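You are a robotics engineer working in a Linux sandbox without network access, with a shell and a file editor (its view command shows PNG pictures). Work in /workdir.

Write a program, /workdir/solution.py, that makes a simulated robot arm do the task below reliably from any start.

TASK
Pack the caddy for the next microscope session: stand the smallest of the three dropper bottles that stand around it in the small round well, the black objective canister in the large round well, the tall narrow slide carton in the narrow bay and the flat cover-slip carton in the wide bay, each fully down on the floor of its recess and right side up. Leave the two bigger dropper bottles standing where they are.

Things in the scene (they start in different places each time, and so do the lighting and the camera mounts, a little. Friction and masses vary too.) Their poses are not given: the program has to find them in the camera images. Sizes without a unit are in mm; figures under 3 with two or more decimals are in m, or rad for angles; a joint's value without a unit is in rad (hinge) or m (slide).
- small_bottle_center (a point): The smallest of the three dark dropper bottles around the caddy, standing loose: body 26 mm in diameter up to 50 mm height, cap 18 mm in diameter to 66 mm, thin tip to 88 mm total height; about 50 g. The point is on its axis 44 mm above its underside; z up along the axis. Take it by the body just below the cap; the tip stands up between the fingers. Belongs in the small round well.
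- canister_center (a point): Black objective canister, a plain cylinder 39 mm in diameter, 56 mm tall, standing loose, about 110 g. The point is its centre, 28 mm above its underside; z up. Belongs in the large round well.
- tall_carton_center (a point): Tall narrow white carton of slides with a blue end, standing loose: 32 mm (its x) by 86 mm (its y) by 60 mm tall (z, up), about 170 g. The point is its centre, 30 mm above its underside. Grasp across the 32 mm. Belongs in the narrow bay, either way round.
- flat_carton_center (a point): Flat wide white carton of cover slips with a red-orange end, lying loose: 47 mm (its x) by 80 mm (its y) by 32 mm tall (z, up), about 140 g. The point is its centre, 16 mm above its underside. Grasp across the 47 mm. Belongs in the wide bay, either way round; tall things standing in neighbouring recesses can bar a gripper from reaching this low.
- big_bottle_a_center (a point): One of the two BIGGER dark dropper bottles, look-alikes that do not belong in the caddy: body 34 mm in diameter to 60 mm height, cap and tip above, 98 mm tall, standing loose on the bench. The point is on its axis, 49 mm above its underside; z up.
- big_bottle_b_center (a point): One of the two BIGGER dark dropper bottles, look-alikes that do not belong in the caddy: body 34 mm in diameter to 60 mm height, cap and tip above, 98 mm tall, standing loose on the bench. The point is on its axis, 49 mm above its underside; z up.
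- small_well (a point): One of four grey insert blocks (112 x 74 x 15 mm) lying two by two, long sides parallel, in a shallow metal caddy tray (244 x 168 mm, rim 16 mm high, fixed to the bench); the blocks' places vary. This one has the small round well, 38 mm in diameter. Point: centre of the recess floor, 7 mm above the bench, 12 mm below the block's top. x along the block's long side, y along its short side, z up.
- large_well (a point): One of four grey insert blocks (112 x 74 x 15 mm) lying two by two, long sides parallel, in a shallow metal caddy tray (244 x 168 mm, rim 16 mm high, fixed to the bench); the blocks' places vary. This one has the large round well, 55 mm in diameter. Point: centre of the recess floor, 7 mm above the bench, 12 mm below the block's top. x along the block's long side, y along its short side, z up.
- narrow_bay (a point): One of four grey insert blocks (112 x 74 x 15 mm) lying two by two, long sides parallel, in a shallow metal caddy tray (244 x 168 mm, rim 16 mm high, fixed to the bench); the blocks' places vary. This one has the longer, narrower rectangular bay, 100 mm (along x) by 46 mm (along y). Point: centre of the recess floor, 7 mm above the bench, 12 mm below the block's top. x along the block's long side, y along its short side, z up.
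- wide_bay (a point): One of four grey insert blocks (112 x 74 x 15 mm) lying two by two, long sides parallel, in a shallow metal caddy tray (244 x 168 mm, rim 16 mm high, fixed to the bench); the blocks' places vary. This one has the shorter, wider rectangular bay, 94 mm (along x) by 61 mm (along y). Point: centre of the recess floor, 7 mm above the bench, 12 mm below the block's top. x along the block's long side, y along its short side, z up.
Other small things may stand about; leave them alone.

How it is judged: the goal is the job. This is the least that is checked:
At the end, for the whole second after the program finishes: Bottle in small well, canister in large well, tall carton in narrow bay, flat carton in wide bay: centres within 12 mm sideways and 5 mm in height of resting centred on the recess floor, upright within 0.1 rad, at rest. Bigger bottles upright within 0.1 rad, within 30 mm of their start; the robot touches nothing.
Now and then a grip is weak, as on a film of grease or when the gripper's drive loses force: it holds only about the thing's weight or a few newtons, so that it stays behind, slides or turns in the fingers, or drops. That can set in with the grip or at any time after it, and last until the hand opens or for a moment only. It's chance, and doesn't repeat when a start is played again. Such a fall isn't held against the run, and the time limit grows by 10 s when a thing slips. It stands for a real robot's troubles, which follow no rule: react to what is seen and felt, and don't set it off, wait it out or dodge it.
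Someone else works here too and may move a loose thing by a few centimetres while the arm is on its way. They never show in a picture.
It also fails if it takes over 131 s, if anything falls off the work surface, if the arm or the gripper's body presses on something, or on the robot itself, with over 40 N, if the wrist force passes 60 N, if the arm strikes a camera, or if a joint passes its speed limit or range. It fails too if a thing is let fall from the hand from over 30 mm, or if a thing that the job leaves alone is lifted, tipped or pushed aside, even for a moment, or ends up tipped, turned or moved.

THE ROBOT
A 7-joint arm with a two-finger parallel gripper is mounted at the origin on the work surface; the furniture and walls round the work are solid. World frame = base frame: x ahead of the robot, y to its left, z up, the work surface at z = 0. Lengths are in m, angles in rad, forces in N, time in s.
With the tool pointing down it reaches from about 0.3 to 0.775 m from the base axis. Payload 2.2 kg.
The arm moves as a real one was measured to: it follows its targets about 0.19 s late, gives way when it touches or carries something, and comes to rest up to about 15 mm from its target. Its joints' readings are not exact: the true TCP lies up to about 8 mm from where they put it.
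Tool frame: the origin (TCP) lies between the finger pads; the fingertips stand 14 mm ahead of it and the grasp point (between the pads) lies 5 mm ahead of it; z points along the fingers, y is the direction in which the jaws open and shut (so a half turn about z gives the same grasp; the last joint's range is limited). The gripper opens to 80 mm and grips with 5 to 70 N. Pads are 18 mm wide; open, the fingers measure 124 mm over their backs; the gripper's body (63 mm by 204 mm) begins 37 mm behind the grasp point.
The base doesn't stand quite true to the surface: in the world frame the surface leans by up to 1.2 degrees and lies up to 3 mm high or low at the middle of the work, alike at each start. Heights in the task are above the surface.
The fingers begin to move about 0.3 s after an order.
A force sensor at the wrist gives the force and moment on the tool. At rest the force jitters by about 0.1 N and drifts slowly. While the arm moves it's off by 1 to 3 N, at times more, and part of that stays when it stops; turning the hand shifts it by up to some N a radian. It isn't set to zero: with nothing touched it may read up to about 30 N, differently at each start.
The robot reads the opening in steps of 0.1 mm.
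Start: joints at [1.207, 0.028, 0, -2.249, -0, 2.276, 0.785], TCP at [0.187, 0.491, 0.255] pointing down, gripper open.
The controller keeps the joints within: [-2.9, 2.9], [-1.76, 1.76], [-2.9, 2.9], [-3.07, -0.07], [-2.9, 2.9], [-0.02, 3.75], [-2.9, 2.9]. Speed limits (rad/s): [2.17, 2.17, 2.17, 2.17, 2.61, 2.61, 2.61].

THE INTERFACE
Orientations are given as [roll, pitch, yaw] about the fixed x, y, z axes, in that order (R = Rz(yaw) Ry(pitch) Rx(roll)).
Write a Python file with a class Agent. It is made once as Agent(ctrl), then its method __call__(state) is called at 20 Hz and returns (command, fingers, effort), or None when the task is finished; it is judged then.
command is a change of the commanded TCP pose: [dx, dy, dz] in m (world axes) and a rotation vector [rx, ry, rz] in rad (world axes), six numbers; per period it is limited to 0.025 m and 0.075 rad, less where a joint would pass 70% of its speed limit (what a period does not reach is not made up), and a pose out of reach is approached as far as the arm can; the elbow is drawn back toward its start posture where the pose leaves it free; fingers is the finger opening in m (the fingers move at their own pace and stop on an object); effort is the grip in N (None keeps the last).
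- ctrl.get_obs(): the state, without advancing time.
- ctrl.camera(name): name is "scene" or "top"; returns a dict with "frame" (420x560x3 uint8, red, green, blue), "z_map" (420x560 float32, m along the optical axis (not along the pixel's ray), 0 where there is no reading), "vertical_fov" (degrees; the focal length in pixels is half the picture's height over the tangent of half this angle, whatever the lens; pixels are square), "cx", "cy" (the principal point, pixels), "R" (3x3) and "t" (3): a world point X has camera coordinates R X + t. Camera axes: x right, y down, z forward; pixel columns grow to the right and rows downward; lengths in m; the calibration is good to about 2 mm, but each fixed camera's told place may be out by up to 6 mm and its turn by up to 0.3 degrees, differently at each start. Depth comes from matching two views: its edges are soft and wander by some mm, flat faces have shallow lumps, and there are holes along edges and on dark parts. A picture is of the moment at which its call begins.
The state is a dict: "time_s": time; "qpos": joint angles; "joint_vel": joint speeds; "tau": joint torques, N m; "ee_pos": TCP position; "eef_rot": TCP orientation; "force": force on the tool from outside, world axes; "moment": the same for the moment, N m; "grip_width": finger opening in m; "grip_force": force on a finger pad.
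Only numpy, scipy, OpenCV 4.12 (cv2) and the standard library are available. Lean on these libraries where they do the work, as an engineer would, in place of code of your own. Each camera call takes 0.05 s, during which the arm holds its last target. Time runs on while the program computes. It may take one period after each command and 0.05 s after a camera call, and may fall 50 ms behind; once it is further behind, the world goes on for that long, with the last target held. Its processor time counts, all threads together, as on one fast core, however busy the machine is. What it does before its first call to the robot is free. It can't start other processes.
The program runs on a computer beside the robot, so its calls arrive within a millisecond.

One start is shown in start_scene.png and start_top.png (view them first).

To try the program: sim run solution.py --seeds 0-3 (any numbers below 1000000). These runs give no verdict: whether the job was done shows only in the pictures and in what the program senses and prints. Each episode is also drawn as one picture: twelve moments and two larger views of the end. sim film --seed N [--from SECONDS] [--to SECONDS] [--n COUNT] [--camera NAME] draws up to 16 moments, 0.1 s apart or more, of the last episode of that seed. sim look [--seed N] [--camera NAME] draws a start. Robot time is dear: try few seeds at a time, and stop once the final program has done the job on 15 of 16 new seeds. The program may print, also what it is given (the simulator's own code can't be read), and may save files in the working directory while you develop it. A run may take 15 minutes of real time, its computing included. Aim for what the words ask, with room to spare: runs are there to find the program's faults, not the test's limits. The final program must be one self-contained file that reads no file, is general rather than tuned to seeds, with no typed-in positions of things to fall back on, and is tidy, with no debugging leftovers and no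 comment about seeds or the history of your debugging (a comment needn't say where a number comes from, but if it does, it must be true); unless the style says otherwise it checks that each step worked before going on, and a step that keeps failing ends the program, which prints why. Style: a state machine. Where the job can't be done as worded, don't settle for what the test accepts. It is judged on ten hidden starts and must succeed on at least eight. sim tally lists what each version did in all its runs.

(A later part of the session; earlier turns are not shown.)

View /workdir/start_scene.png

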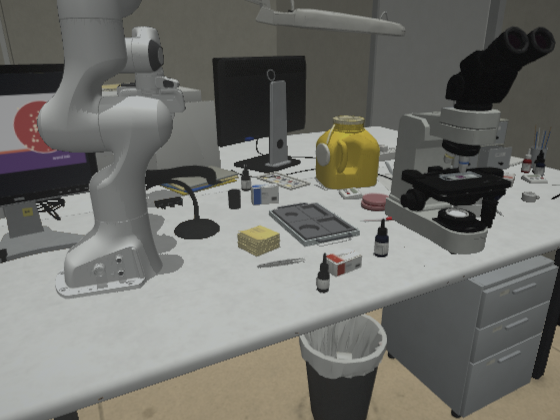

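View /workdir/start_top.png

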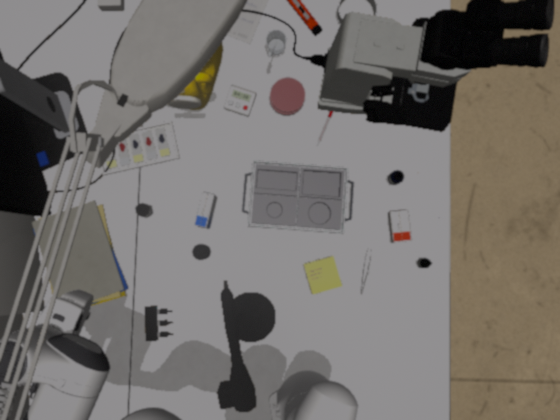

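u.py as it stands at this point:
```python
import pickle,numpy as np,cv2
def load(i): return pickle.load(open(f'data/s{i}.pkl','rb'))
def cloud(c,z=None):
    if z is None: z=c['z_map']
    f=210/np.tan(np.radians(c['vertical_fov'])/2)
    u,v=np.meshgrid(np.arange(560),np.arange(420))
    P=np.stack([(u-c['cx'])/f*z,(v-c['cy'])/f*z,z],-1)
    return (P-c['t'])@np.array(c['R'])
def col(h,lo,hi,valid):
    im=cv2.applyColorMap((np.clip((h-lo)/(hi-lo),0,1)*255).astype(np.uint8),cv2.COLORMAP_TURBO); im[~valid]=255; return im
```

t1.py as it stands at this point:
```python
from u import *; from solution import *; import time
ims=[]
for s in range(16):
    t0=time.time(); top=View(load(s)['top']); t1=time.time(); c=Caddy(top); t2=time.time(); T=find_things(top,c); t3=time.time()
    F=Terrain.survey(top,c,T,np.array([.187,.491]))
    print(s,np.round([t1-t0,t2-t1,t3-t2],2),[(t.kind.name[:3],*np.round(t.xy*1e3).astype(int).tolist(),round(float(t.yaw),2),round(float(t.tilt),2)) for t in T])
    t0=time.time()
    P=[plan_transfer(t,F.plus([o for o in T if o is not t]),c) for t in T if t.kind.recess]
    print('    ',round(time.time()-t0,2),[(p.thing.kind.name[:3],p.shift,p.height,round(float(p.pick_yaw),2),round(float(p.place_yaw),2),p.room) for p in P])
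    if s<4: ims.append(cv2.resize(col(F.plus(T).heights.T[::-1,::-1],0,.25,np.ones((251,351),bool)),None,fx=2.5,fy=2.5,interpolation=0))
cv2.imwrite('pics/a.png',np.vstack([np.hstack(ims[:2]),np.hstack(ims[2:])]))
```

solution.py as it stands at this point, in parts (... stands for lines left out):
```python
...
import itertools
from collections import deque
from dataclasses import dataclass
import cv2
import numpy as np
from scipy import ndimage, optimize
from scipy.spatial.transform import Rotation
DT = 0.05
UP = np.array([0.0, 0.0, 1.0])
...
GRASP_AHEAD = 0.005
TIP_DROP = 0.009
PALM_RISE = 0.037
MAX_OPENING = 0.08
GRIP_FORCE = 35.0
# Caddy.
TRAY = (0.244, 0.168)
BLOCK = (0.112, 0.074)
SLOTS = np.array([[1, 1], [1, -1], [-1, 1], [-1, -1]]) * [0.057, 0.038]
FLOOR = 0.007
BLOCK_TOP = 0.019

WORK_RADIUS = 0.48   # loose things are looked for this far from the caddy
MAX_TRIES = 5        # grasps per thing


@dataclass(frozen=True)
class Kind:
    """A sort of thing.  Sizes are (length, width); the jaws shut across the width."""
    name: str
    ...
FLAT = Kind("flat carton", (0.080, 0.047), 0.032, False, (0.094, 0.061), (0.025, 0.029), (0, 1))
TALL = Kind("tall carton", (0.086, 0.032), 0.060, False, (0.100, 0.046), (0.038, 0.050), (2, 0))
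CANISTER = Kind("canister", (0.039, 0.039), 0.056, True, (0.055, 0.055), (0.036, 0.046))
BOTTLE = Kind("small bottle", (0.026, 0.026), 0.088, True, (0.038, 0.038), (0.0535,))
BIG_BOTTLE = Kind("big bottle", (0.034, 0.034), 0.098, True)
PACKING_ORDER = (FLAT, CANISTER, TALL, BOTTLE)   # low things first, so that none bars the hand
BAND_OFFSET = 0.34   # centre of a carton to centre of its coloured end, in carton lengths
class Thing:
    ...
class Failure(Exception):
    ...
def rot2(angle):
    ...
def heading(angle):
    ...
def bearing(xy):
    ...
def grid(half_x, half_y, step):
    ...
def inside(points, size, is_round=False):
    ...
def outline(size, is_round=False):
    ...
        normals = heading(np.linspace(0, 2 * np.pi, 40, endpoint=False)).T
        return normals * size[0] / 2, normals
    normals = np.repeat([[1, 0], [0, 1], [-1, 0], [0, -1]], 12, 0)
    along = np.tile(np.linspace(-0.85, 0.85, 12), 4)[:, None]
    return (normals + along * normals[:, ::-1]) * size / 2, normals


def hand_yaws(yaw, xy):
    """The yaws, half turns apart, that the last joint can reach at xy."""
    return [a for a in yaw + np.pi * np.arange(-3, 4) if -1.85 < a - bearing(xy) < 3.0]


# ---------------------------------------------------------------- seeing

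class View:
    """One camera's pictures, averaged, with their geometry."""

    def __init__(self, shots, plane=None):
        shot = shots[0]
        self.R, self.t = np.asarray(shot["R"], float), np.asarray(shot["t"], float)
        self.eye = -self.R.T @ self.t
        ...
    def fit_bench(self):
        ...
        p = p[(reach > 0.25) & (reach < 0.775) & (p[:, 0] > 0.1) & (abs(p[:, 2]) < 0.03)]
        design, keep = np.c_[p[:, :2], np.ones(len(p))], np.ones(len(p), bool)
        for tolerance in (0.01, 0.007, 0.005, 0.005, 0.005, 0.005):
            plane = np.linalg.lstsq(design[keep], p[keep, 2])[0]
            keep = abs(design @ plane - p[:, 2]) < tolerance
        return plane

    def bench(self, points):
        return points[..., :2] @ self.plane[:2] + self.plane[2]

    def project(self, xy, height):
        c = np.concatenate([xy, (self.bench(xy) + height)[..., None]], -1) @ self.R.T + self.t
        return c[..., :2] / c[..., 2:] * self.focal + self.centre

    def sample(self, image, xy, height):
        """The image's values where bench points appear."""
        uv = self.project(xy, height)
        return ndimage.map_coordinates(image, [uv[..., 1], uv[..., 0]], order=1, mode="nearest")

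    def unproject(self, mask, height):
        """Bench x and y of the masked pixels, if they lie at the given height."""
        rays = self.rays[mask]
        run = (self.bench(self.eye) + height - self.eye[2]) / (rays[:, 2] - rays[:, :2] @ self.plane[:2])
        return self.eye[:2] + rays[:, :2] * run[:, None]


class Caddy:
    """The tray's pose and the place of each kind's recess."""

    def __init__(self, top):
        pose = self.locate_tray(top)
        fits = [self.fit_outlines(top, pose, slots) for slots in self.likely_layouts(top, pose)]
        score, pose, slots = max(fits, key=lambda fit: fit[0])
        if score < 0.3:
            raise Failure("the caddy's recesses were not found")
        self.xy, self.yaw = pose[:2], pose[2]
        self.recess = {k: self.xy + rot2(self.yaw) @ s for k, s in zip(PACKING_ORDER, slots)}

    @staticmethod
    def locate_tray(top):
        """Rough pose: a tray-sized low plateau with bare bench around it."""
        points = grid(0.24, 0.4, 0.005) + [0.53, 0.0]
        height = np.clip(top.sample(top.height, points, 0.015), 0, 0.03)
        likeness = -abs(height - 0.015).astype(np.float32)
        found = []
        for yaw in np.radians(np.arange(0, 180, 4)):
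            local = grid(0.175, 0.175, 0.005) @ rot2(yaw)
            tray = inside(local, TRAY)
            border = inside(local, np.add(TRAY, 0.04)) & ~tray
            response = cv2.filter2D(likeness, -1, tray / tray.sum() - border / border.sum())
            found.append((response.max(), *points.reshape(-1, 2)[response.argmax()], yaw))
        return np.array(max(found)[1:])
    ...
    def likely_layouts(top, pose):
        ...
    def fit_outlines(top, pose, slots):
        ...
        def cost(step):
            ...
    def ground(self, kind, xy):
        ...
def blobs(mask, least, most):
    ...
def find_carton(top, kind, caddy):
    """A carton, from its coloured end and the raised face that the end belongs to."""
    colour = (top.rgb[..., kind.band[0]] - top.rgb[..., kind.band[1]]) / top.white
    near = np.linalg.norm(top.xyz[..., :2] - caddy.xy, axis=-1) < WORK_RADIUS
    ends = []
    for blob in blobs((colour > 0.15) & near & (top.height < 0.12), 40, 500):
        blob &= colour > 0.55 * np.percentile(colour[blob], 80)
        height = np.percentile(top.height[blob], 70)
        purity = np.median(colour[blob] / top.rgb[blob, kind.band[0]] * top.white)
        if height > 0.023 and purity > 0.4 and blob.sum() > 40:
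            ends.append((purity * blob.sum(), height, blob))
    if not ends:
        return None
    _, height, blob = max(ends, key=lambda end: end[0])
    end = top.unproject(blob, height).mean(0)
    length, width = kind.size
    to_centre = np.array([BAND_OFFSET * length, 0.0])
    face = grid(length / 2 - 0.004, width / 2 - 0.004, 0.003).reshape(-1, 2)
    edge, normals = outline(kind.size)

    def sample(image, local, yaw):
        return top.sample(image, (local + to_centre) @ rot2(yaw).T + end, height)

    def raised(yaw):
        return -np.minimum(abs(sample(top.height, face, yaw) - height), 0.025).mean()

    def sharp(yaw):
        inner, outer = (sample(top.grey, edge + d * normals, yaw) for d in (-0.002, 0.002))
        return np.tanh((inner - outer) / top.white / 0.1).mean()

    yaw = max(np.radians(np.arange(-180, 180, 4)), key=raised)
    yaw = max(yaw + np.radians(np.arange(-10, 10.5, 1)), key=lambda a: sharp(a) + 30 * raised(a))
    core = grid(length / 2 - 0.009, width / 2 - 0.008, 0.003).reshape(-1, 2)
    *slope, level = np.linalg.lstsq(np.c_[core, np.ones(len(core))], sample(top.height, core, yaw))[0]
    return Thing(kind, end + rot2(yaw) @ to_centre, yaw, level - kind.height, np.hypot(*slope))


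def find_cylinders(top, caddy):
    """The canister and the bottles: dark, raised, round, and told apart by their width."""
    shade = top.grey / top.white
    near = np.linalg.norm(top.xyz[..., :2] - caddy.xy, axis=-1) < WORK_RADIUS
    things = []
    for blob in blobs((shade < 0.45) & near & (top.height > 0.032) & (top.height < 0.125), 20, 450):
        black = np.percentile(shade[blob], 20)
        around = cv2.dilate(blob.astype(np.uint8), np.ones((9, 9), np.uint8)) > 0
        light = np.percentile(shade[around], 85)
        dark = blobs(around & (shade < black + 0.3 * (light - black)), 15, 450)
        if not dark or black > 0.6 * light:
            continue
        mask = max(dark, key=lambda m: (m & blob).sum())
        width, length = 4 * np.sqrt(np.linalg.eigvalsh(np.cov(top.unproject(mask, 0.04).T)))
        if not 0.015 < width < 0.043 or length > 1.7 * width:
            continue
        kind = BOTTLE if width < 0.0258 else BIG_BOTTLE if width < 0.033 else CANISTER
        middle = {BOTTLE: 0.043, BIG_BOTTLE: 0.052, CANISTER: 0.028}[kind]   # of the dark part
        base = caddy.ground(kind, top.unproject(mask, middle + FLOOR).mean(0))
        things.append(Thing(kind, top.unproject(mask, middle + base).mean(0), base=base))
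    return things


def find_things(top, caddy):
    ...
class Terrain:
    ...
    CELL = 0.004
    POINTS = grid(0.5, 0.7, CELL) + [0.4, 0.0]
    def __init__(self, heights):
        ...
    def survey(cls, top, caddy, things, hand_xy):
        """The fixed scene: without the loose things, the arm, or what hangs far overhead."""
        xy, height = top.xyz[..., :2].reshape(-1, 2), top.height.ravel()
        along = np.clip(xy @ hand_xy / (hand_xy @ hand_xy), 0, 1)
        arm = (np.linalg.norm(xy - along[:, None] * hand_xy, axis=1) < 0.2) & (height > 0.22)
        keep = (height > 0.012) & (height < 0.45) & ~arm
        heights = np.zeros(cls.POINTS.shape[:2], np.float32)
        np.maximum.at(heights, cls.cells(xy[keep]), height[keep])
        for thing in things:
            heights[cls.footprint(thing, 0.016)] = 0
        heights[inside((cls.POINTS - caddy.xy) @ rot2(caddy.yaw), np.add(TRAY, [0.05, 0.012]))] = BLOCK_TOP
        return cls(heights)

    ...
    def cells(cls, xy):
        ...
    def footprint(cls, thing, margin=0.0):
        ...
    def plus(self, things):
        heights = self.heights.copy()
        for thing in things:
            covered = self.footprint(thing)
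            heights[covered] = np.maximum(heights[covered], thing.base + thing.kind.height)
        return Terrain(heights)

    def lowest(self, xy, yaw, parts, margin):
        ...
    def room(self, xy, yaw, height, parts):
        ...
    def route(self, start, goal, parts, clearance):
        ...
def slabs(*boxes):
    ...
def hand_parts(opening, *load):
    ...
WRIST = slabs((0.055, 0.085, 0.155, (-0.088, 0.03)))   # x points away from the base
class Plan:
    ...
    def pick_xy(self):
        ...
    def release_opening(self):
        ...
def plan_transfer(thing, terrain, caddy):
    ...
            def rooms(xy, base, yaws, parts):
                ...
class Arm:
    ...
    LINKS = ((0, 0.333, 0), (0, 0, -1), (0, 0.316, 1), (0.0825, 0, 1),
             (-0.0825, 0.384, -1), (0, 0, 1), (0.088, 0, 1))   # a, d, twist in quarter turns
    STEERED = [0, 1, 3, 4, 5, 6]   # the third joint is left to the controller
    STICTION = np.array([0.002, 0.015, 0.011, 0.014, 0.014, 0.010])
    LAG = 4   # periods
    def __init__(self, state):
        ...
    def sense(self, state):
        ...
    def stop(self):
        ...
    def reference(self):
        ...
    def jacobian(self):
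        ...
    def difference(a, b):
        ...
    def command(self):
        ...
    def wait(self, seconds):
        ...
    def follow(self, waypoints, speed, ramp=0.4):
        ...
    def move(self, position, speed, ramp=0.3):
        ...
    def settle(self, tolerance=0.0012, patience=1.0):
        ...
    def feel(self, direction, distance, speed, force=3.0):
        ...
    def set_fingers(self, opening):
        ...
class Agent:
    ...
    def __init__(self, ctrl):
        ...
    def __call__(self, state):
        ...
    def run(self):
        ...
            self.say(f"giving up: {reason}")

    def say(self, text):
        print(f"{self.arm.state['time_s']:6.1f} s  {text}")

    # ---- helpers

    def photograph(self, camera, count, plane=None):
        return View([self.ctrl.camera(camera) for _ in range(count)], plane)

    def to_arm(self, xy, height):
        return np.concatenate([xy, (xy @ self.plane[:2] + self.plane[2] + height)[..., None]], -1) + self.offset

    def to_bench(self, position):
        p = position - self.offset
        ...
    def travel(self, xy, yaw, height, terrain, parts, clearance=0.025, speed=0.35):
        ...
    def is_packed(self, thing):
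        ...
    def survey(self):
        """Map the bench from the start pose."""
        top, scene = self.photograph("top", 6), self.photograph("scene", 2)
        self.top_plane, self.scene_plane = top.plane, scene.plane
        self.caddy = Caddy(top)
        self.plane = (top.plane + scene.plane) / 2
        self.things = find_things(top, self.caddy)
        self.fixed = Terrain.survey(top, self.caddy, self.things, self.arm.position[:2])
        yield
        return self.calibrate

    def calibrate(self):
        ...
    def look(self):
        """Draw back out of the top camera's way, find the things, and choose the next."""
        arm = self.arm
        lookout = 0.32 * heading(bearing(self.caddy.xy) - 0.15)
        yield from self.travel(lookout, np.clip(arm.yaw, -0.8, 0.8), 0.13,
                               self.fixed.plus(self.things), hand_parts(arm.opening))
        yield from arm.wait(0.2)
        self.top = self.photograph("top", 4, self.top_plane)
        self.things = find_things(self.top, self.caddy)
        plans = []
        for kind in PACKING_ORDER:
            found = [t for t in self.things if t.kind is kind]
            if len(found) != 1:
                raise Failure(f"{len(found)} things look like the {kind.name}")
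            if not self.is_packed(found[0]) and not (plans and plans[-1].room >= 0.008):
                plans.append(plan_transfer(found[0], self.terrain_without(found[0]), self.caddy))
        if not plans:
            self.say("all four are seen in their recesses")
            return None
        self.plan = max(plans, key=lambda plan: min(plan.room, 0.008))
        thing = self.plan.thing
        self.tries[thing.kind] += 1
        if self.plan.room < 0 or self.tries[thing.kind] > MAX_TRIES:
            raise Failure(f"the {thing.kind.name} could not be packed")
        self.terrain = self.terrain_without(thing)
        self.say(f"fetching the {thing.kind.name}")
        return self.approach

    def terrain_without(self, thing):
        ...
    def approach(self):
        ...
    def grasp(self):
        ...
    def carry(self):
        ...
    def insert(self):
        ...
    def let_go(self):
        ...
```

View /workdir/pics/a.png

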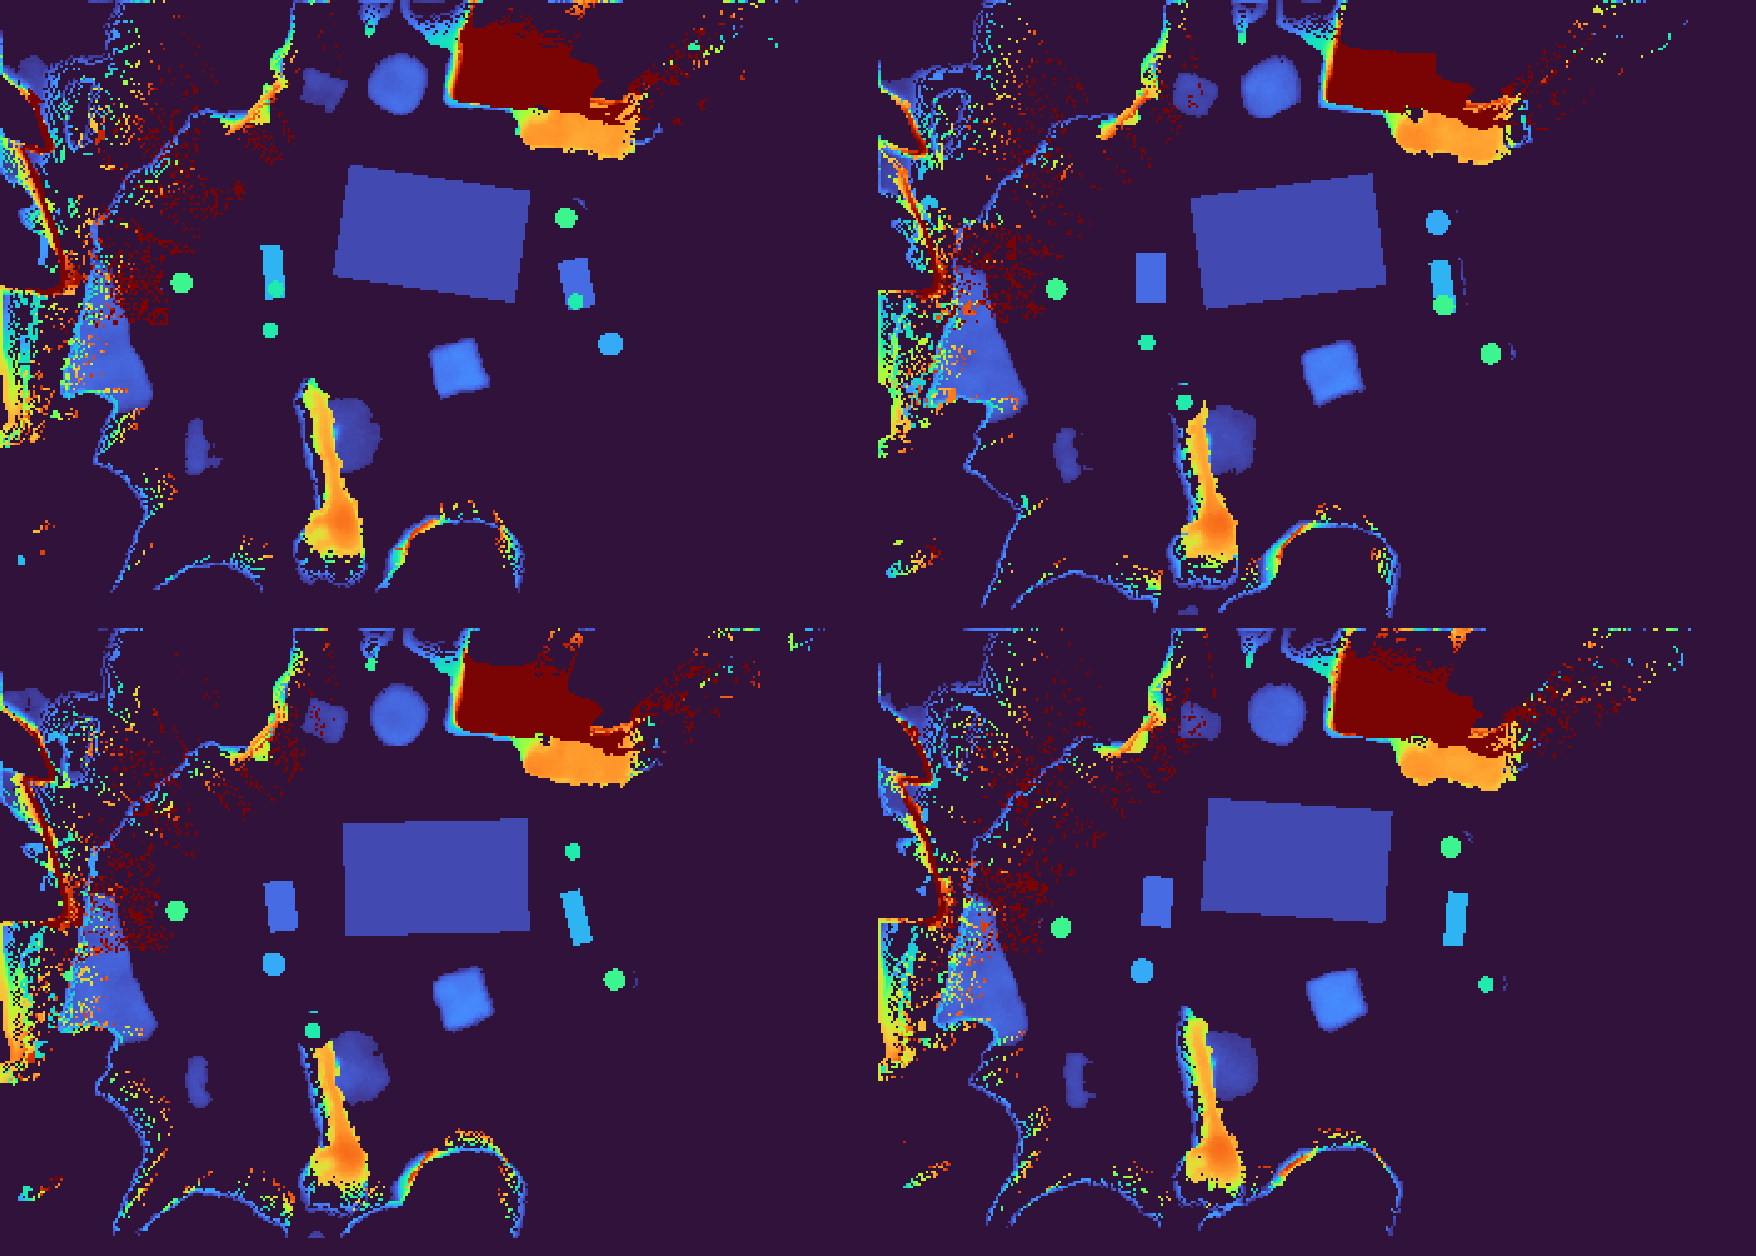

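```bash
cd /workdir; python3 - <<'E'
s=open('solution.py').read()
a=s.index('class View:'); b=s.index('    def bench(self, points)')
s=s[:a]+'''class Camera:
    """A fixed camera's geometry, and the bench as that camera sees it."""

    def __init__(self, shot):
        self.R, self.t = np.asarray(shot["R"], float), np.asarray(shot["t"], float)
        self.eye = -self.R.T @ self.t
        self.focal = shot["frame"].shape[0] / 2 / np.tan(np.radians(shot["vertical_fov"]) / 2)
        self.centre = np.array([shot["cx"], shot["cy"]])
        v, u = np.indices(shot["z_map"].shape)
        rays = np.dstack([(np.dstack([u, v]) - self.centre) / self.focal, np.ones(u.shape)]) @ self.R
        self.rays = rays.astype(np.float32)
        self.plane = self.fit_bench(shot["z_map"][::2, ::2], rays[::2, ::2])
        self.descent = self.rays @ np.float32([*self.plane[:2], -1])   # height lost per unit of depth
        self.altitude = float(self.eye[2] - self.bench(self.eye))

    def fit_bench(self, depth, rays):
        """The bench within reach, as z = a x + b y + c."""
        p = (self.eye + rays * depth[..., None])[depth > 0]
        p = p[within_reach(p) & (abs(p[:, 2]) < 0.03)]
        design, keep = np.c_[p[:, :2], np.ones(len(p))], np.ones(len(p), bool)
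        for tolerance in (0.012, 0.008, 0.007, 0.007, 0.007):
            plane = np.linalg.lstsq(design[keep], p[keep, 2])[0]
            keep = abs(design @ plane - p[:, 2]) < tolerance
        return plane

'''+s[b:]
a=s.index('    def sample(self, image, xy, height)'); b=s.index('class Caddy:')
s=s[:a]+'''    def unproject(self, mask, height):
        """Bench x and y of the masked pixels, if they lie at the given height."""
        return self.eye[:2] + self.rays[mask, :2] * ((self.altitude - height) / self.descent[mask])[:, None]


class View:
    """Several pictures from one camera, averaged, with the bench point that each pixel shows."""

    def __init__(self, camera, shots):
        self.camera = camera
        self.rgb = sum(s["frame"].astype(np.float32) for s in shots) / len(shots)
        self.grey = cv2.cvtColor(self.rgb, cv2.COLOR_RGB2GRAY)
        readings = sum((s["z_map"] > 0).astype(np.float32) for s in shots)
        depth = sum(s["z_map"] for s in shots) / np.maximum(readings, 1)
        # Holes lie on edges and on dark things, so they take the nearest depth around them.
        depth[readings == 0] = 9.0
        depth = cv2.medianBlur(np.where(readings > 0, depth, cv2.erode(depth, np.ones((7, 7)))), 3)
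        self.xy = camera.eye[:2].astype(np.float32) + camera.rays[..., :2] * depth[..., None]
        self.height = camera.altitude - camera.descent * depth
        self.white = float(np.median(self.grey[abs(self.height) < 0.005][::7]))

    def sample(self, image, xy, height):
        """The image's values where bench points appear."""
        uv = self.camera.project(xy, height)
        return ndimage.map_coordinates(image, [uv[..., 1], uv[..., 0]], order=1, mode="nearest")


'''+s[b:]
s=s.replace('''def hand_yaws(''','''def within_reach(points):
    x, y = points[..., 0], points[..., 1]
    return (x > 0.1) & (abs(np.hypot(x, y) - 0.525) < 0.25)


def hand_yaws(''')
s=s.replace("top.unproject","top.camera.unproject").replace("top.xyz[..., :2].reshape","top.xy.reshape")
s=s.replace("    near = np.linalg.norm(top.xyz[..., :2] - caddy.xy, axis=-1) < WORK_RADIUS\n","").replace("& near &","& within_reach(top.xy) &")
s=s.replace("WORK_RADIUS = 0.48   # loose things are looked for this far from the caddy\n","")
s=s.replace("shade = top.grey / top.white\n","shade = np.maximum.reduce(cv2.split(top.rgb)) / top.white\n")
s=s.replace('''        mask = max(dark, key=lambda m: (m & blob).sum())
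''','''        mask = max(dark, key=lambda m: (m & blob).sum())
        if top.height[around].max() > 0.125:
            continue
''')
s=s.replace('''        for thing in things:
            heights[cls.footprint(thing, 0.016)] = 0
''','''        for thing in things:
            heights[cls.footprint(thing, 0.024)] = 0
        # Depth rounds off thin, high parts.
        heights = np.maximum(heights, cv2.dilate(heights * (heights > 0.1), np.ones((5, 5))))
''')
s=s.replace('''    def photograph(self, camera, count, plane=None):
        return View([self.ctrl.camera(camera) for _ in range(count)], plane)
''','''    def photograph(self, name, count):
        return View(self.cameras[name], [self.ctrl.camera(name) for _ in range(count)])
''')
s=s.replace('''        top, scene = self.photograph("top", 6), self.photograph("scene", 2)
        self.top_plane, self.scene_plane = top.plane, scene.plane
        self.caddy = Caddy(top)
        self.plane = (top.plane + scene.plane) / 2
''','''        self.cameras = {name: Camera(self.ctrl.camera(name)) for name in ("top", "scene")}
        self.plane = np.mean([camera.plane for camera in self.cameras.values()], 0)
        top = self.photograph("top", 6)
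        self.caddy = Caddy(top)
''').replace('("top", 4, self.top_plane)','("top", 4)')
open('solution.py','w').write(s)
E
cat > t1.py <<'E'
from u import load,col; from solution import *; import time
def draw(top,T,k=3,box=(140,300,130,470)):
    y0,y1,x0,x1=box
    im=cv2.resize(np.clip(top.rgb[y0:y1,x0:x1,::-1]*200/top.white,0,255).astype(np.uint8),None,fx=k,fy=k,interpolation=cv2.INTER_CUBIC)
    for t in T:
        h=t.kind.height if t.kind not in (BOTTLE,BIG_BOTTLE) else .05
        for q in top.camera.project(outline(t.kind.size,t.kind.round)[0]@rot2(t.yaw).T+t.xy,t.base+h)[::2]:
            cv2.circle(im,tuple(np.round((q-[x0,y0]+.5)*k-.5).astype(int)),1,(0,200,0),-1)
    return im
if __name__=='__main__':
  ims=[]
  for s in range(16):
    sh=load(s)['top'];cam=Camera(sh[0]);t0=time.time(); top=View(cam,sh); t1=time.time(); c=Caddy(top); t2=time.time(); T=find_things(top,c); t3=time.time()
    F=Terrain.survey(top,c,T,np.array([.187,.491]))
    print(s,np.round([t1-t0,t2-t1,t3-t2],2),[(t.kind.name[:3],*np.round(t.xy*1e3).astype(int).tolist()) for t in T])
    t0=time.time()
    P=[plan_transfer(t,F.plus([o for o in T if o is not t]),c) for t in T if t.kind.recess]
    print('    ',round(time.time()-t0,2),[(p.thing.kind.name[:3],p.shift,p.height,round(float(p.pick_yaw),2),round(float(p.place_yaw),2),p.room) for p in P])
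    im=draw(top,T); ims.append(np.hstack([im[:,90:330],im[:,720:960]]))
  cv2.imwrite('pics/a.png',np.vstack([np.hstack(ims[i*4:i*4+4]) for i in range(4)]))
E
python3 t1.py
```

View /workdir/pics/a.png

```text
0 [0.04 0.96 0.19] [('fla', 448, -221), ('tal', 468, 264), ('big', 553, -203), ('big', 450, 412), ('sma', 373, 269), ('can', 352, -275)]
     0.3 [('fla', 0.0, 0.025, 0.21, 1.42, 0.016), ('tal', 0.0, 0.038, 0.1, 1.42, 0.016), ('sma', 0.0, 0.0535, 0.0, 0.0, 0.016), ('can', 0.0, 0.036, 0.0, 0.0, 0.016)]
1 [0.02 1.04 0.09] [('fla', 457, 265), ('tal', 443, -202), ('can', 546, -193), ('big', 439, 416), ('sma', 354, 272), ('big', 336, -279)]
     0.18 [('fla', 0.0, 0.025, 0.0, -1.44, 0.016), ('tal', 0.0, 0.038, 0.16, 1.7, 0.016), ('can', 0.0, 0.036, 0.0, 0.0, 0.016), ('sma', 0.0, 0.0535, 0.0, 0.0, 0.016)]
2 [0.01 0.7  0.1 ] [('fla', 458, 252), ('tal', 439, -220), ('sma', 545, -214), ('big', 450, 420), ('can', 364, 264), ('big', 340, -281)]
     0.26 [('fla', 0.0, 0.025, 0.12, 1.6, 0.016), ('tal', 0.0, 0.038, 0.24, 1.6, 0.016), ('sma', 0.0, 0.0535, 0.0, 0.0, 0.016), ('can', 0.0, 0.036, 0.0, 0.0, 0.016)]
3 [0.01 0.79 0.15] [('fla', 464, 255), ('tal', 437, -222), ('big', 551, -213), ('big', 423, 409), ('can', 353, 280), ('sma', 332, -270)]
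     0.28 [('fla', 0.0, 0.025, -0.07, 1.5, 0.016), ('tal', 0.0, 0.038, -0.09, -1.64, 0.016), ('can', 0.0, 0.036, 0.0, 0.0, 0.016), ('sma', 0.0, 0.0535, 0.0, 0.0, 0.016)]
4 [0.02 0.9  0.17] [('fla', 434, -208), ('tal', 456, 272), ('big', 543, -211), ('big', 417, 416), ('can', 355, 272), ('sma', 334, -268)]
     0.24 [('fla', 0.0, 0.025, 0.09, 1.44, 0.016), ('tal', 0.0, 0.038, 0.05, 1.44, 0.016), ('can', 0.0, 0.036, 0.0, 0.0, 0.016), ('sma', 0.0, 0.0535, 0.0, 0.0, 0.016)]
5 [0.03 0.79 0.16] [('fla', 453, -218), ('tal', 459, 275), ('sma', 558, -201), ('big', 462, 415), ('big', 371, 270), ('can', 343, -280)]
     0.34 [('fla', 0.0, 0.025, 0.03, 1.45, 0.016), ('tal', 0.0, 0.038, 0.16, 1.45, 0.016), ('sma', 0.0, 0.0535, 0.0, 0.0, 0.016), ('can', 0.0, 0.036, 0.0, 0.0, 0.016)]
6 [0.03 0.93 0.12] [('fla', 463, 261), ('tal', 444, -220), ('big', 541, -208), ('big', 413, 424), ('sma', 367, 267), ('can', 333, -281)]
     0.26 [('fla', 0.0, 0.025, -0.07, -1.6, 0.016), ('tal', 0.0, 0.038, 0.21, 1.54, 0.016), ('sma', 0.0, 0.0535, 0.0, 0.0, 0.016), ('can', 0.0, 0.036, 0.0, 0.0, 0.016)]
7 [0.03 0.98 0.17] [('fla', 452, -223), ('tal', 461, 259), ('sma', 552, -212), ('big', 441, 423), ('can', 368, 268), ('big', 343, -270)]
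     0.35 [('fla', 0.0, 0.025, -0.23, -1.65, 0.016), ('tal', 0.0, 0.038, -0.21, -1.65, 0.012), ('sma', 0.0, 0.0535, 0.0, 0.0, 0.016), ('can', 0.0, 0.036, 0.0, 0.0, 0.016)]
8 [0.03 0.95 0.13] [('fla', 441, -222), ('tal', 453, 262), ('can', 546, -197), ('big', 430, 407), ('sma', 359, 277), ('big', 335, -275)]
     0.3 [('fla', 0.0, 0.025, -0.1, 1.46, 0.016), ('tal', 0.0, 0.038, 0.0, 1.46, 0.016), ('can', 0.0, 0.036, 0.0, 0.0, 0.016), ('sma', 0.0, 0.0535, 0.0, 0.0, 0.016)]
9 [0.03 0.91 0.18] [('fla', 462, 258), ('tal', 436, -222), ('sma', 545, -215), ('big', 467, 403), ('big', 366, 261), ('can', 336, -290)]
     0.32 [('fla', 0.0, 0.025, 0.09, 1.66, 0.016), ('tal', 0.0, 0.038, -0.05, -1.49, 0.016), ('sma', 0.0, 0.0535, 0.0, 0.0, 0.016), ('can', 0.0, 0.036, 0.0, 0.0, 0.016)]
10 [0.03 1.05 0.15] [('fla', 446, -226), ('tal', 465, 272), ('big', 563, -196), ('big', 464, 407), ('can', 359, 274), ('sma', 349, -280)]
     0.33 [('fla', 0.0, 0.025, 0.24, 1.65, 0.016), ('tal', 0.0, 0.038, 0.12, 1.65, 0.012), ('can', 0.0, 0.036, 0.0, 0.0, 0.016), ('sma', 0.0, 0.0535, 0.0, 0.0, 0.016)]
11 [0.03 0.93 0.16] [('fla', 467, 273), ('tal', 436, -210), ('big', 553, -192), ('big', 421, 426), ('can', 354, 282), ('sma', 341, -268)]
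     0.2 [('fla', 0.0, 0.025, 0.23, 1.47, 0.016), ('tal', 0.0, 0.038, -0.24, -1.67, 0.016), ('can', 0.0, 0.036, 0.26, 0.26, 0.016), ('sma', 0.0, 0.0535, 0.0, 0.0, 0.016)]
12 [0.03 0.98 0.15] [('fla', 452, 259), ('tal', 435, -225), ('big', 540, -208), ('big', 421, 412), ('can', 359, 268), ('sma', 326, -275)]
     0.2 [('fla', 0.0, 0.025, -0.16, 1.43, 0.016), ('tal', 0.0, 0.038, 0.24, 1.43, 0.016), ('can', 0.0, 0.036, 0.0, 0.0, 0.016), ('sma', 0.0, 0.0535, 0.0, 0.0, 0.016)]
13 [0.01 0.68 0.12] [('fla', 459, 268), ('tal', 449, -224), ('sma', 560, -204), ('big', 457, 415), ('big', 355, 282), ('can', 334, -280)]
     0.27 [('fla', 0.0, 0.025, -0.09, -1.64, 0.016), ('tal', 0.0, 0.038, 0.05, 1.5, 0.016), ('sma', 0.0, 0.0535, 0.0, 0.0, 0.016), ('can', 0.0, 0.036, 0.0, 0.0, 0.016)]
14 [0.01 0.66 0.12] [('fla', 454, -216), ('tal', 466, 277), ('sma', 548, -203), ('big', 416, 432), ('can', 364, 287), ('big', 333, -267)]
     0.22 [('fla', 0.0, 0.025, -0.14, -1.46, 0.016), ('tal', 0.0, 0.038, 0.09, -1.46, 0.016), ('sma', 0.0, 0.0535, 0.0, 0.0, 0.016), ('can', 0.0, 0.036, 0.0, 0.0, 0.016)]
15 [0.01 0.65 0.09] [('fla', 442, -222), ('tal', 454, 272), ('big', 544, -191), ('big', 460, 405), ('sma', 349, 272), ('can', 337, -280)]
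     0.18 [('fla', 0.0, 0.025, -0.14, -1.7, 0.016), ('tal', 0.0, 0.038, -0.19, 1.44, 0.012), ('sma', 0.0, 0.0535, 0.26, 0.26, 0.016), ('can', 0.0, 0.036, 0.0, 0.0, 0.016)]
```

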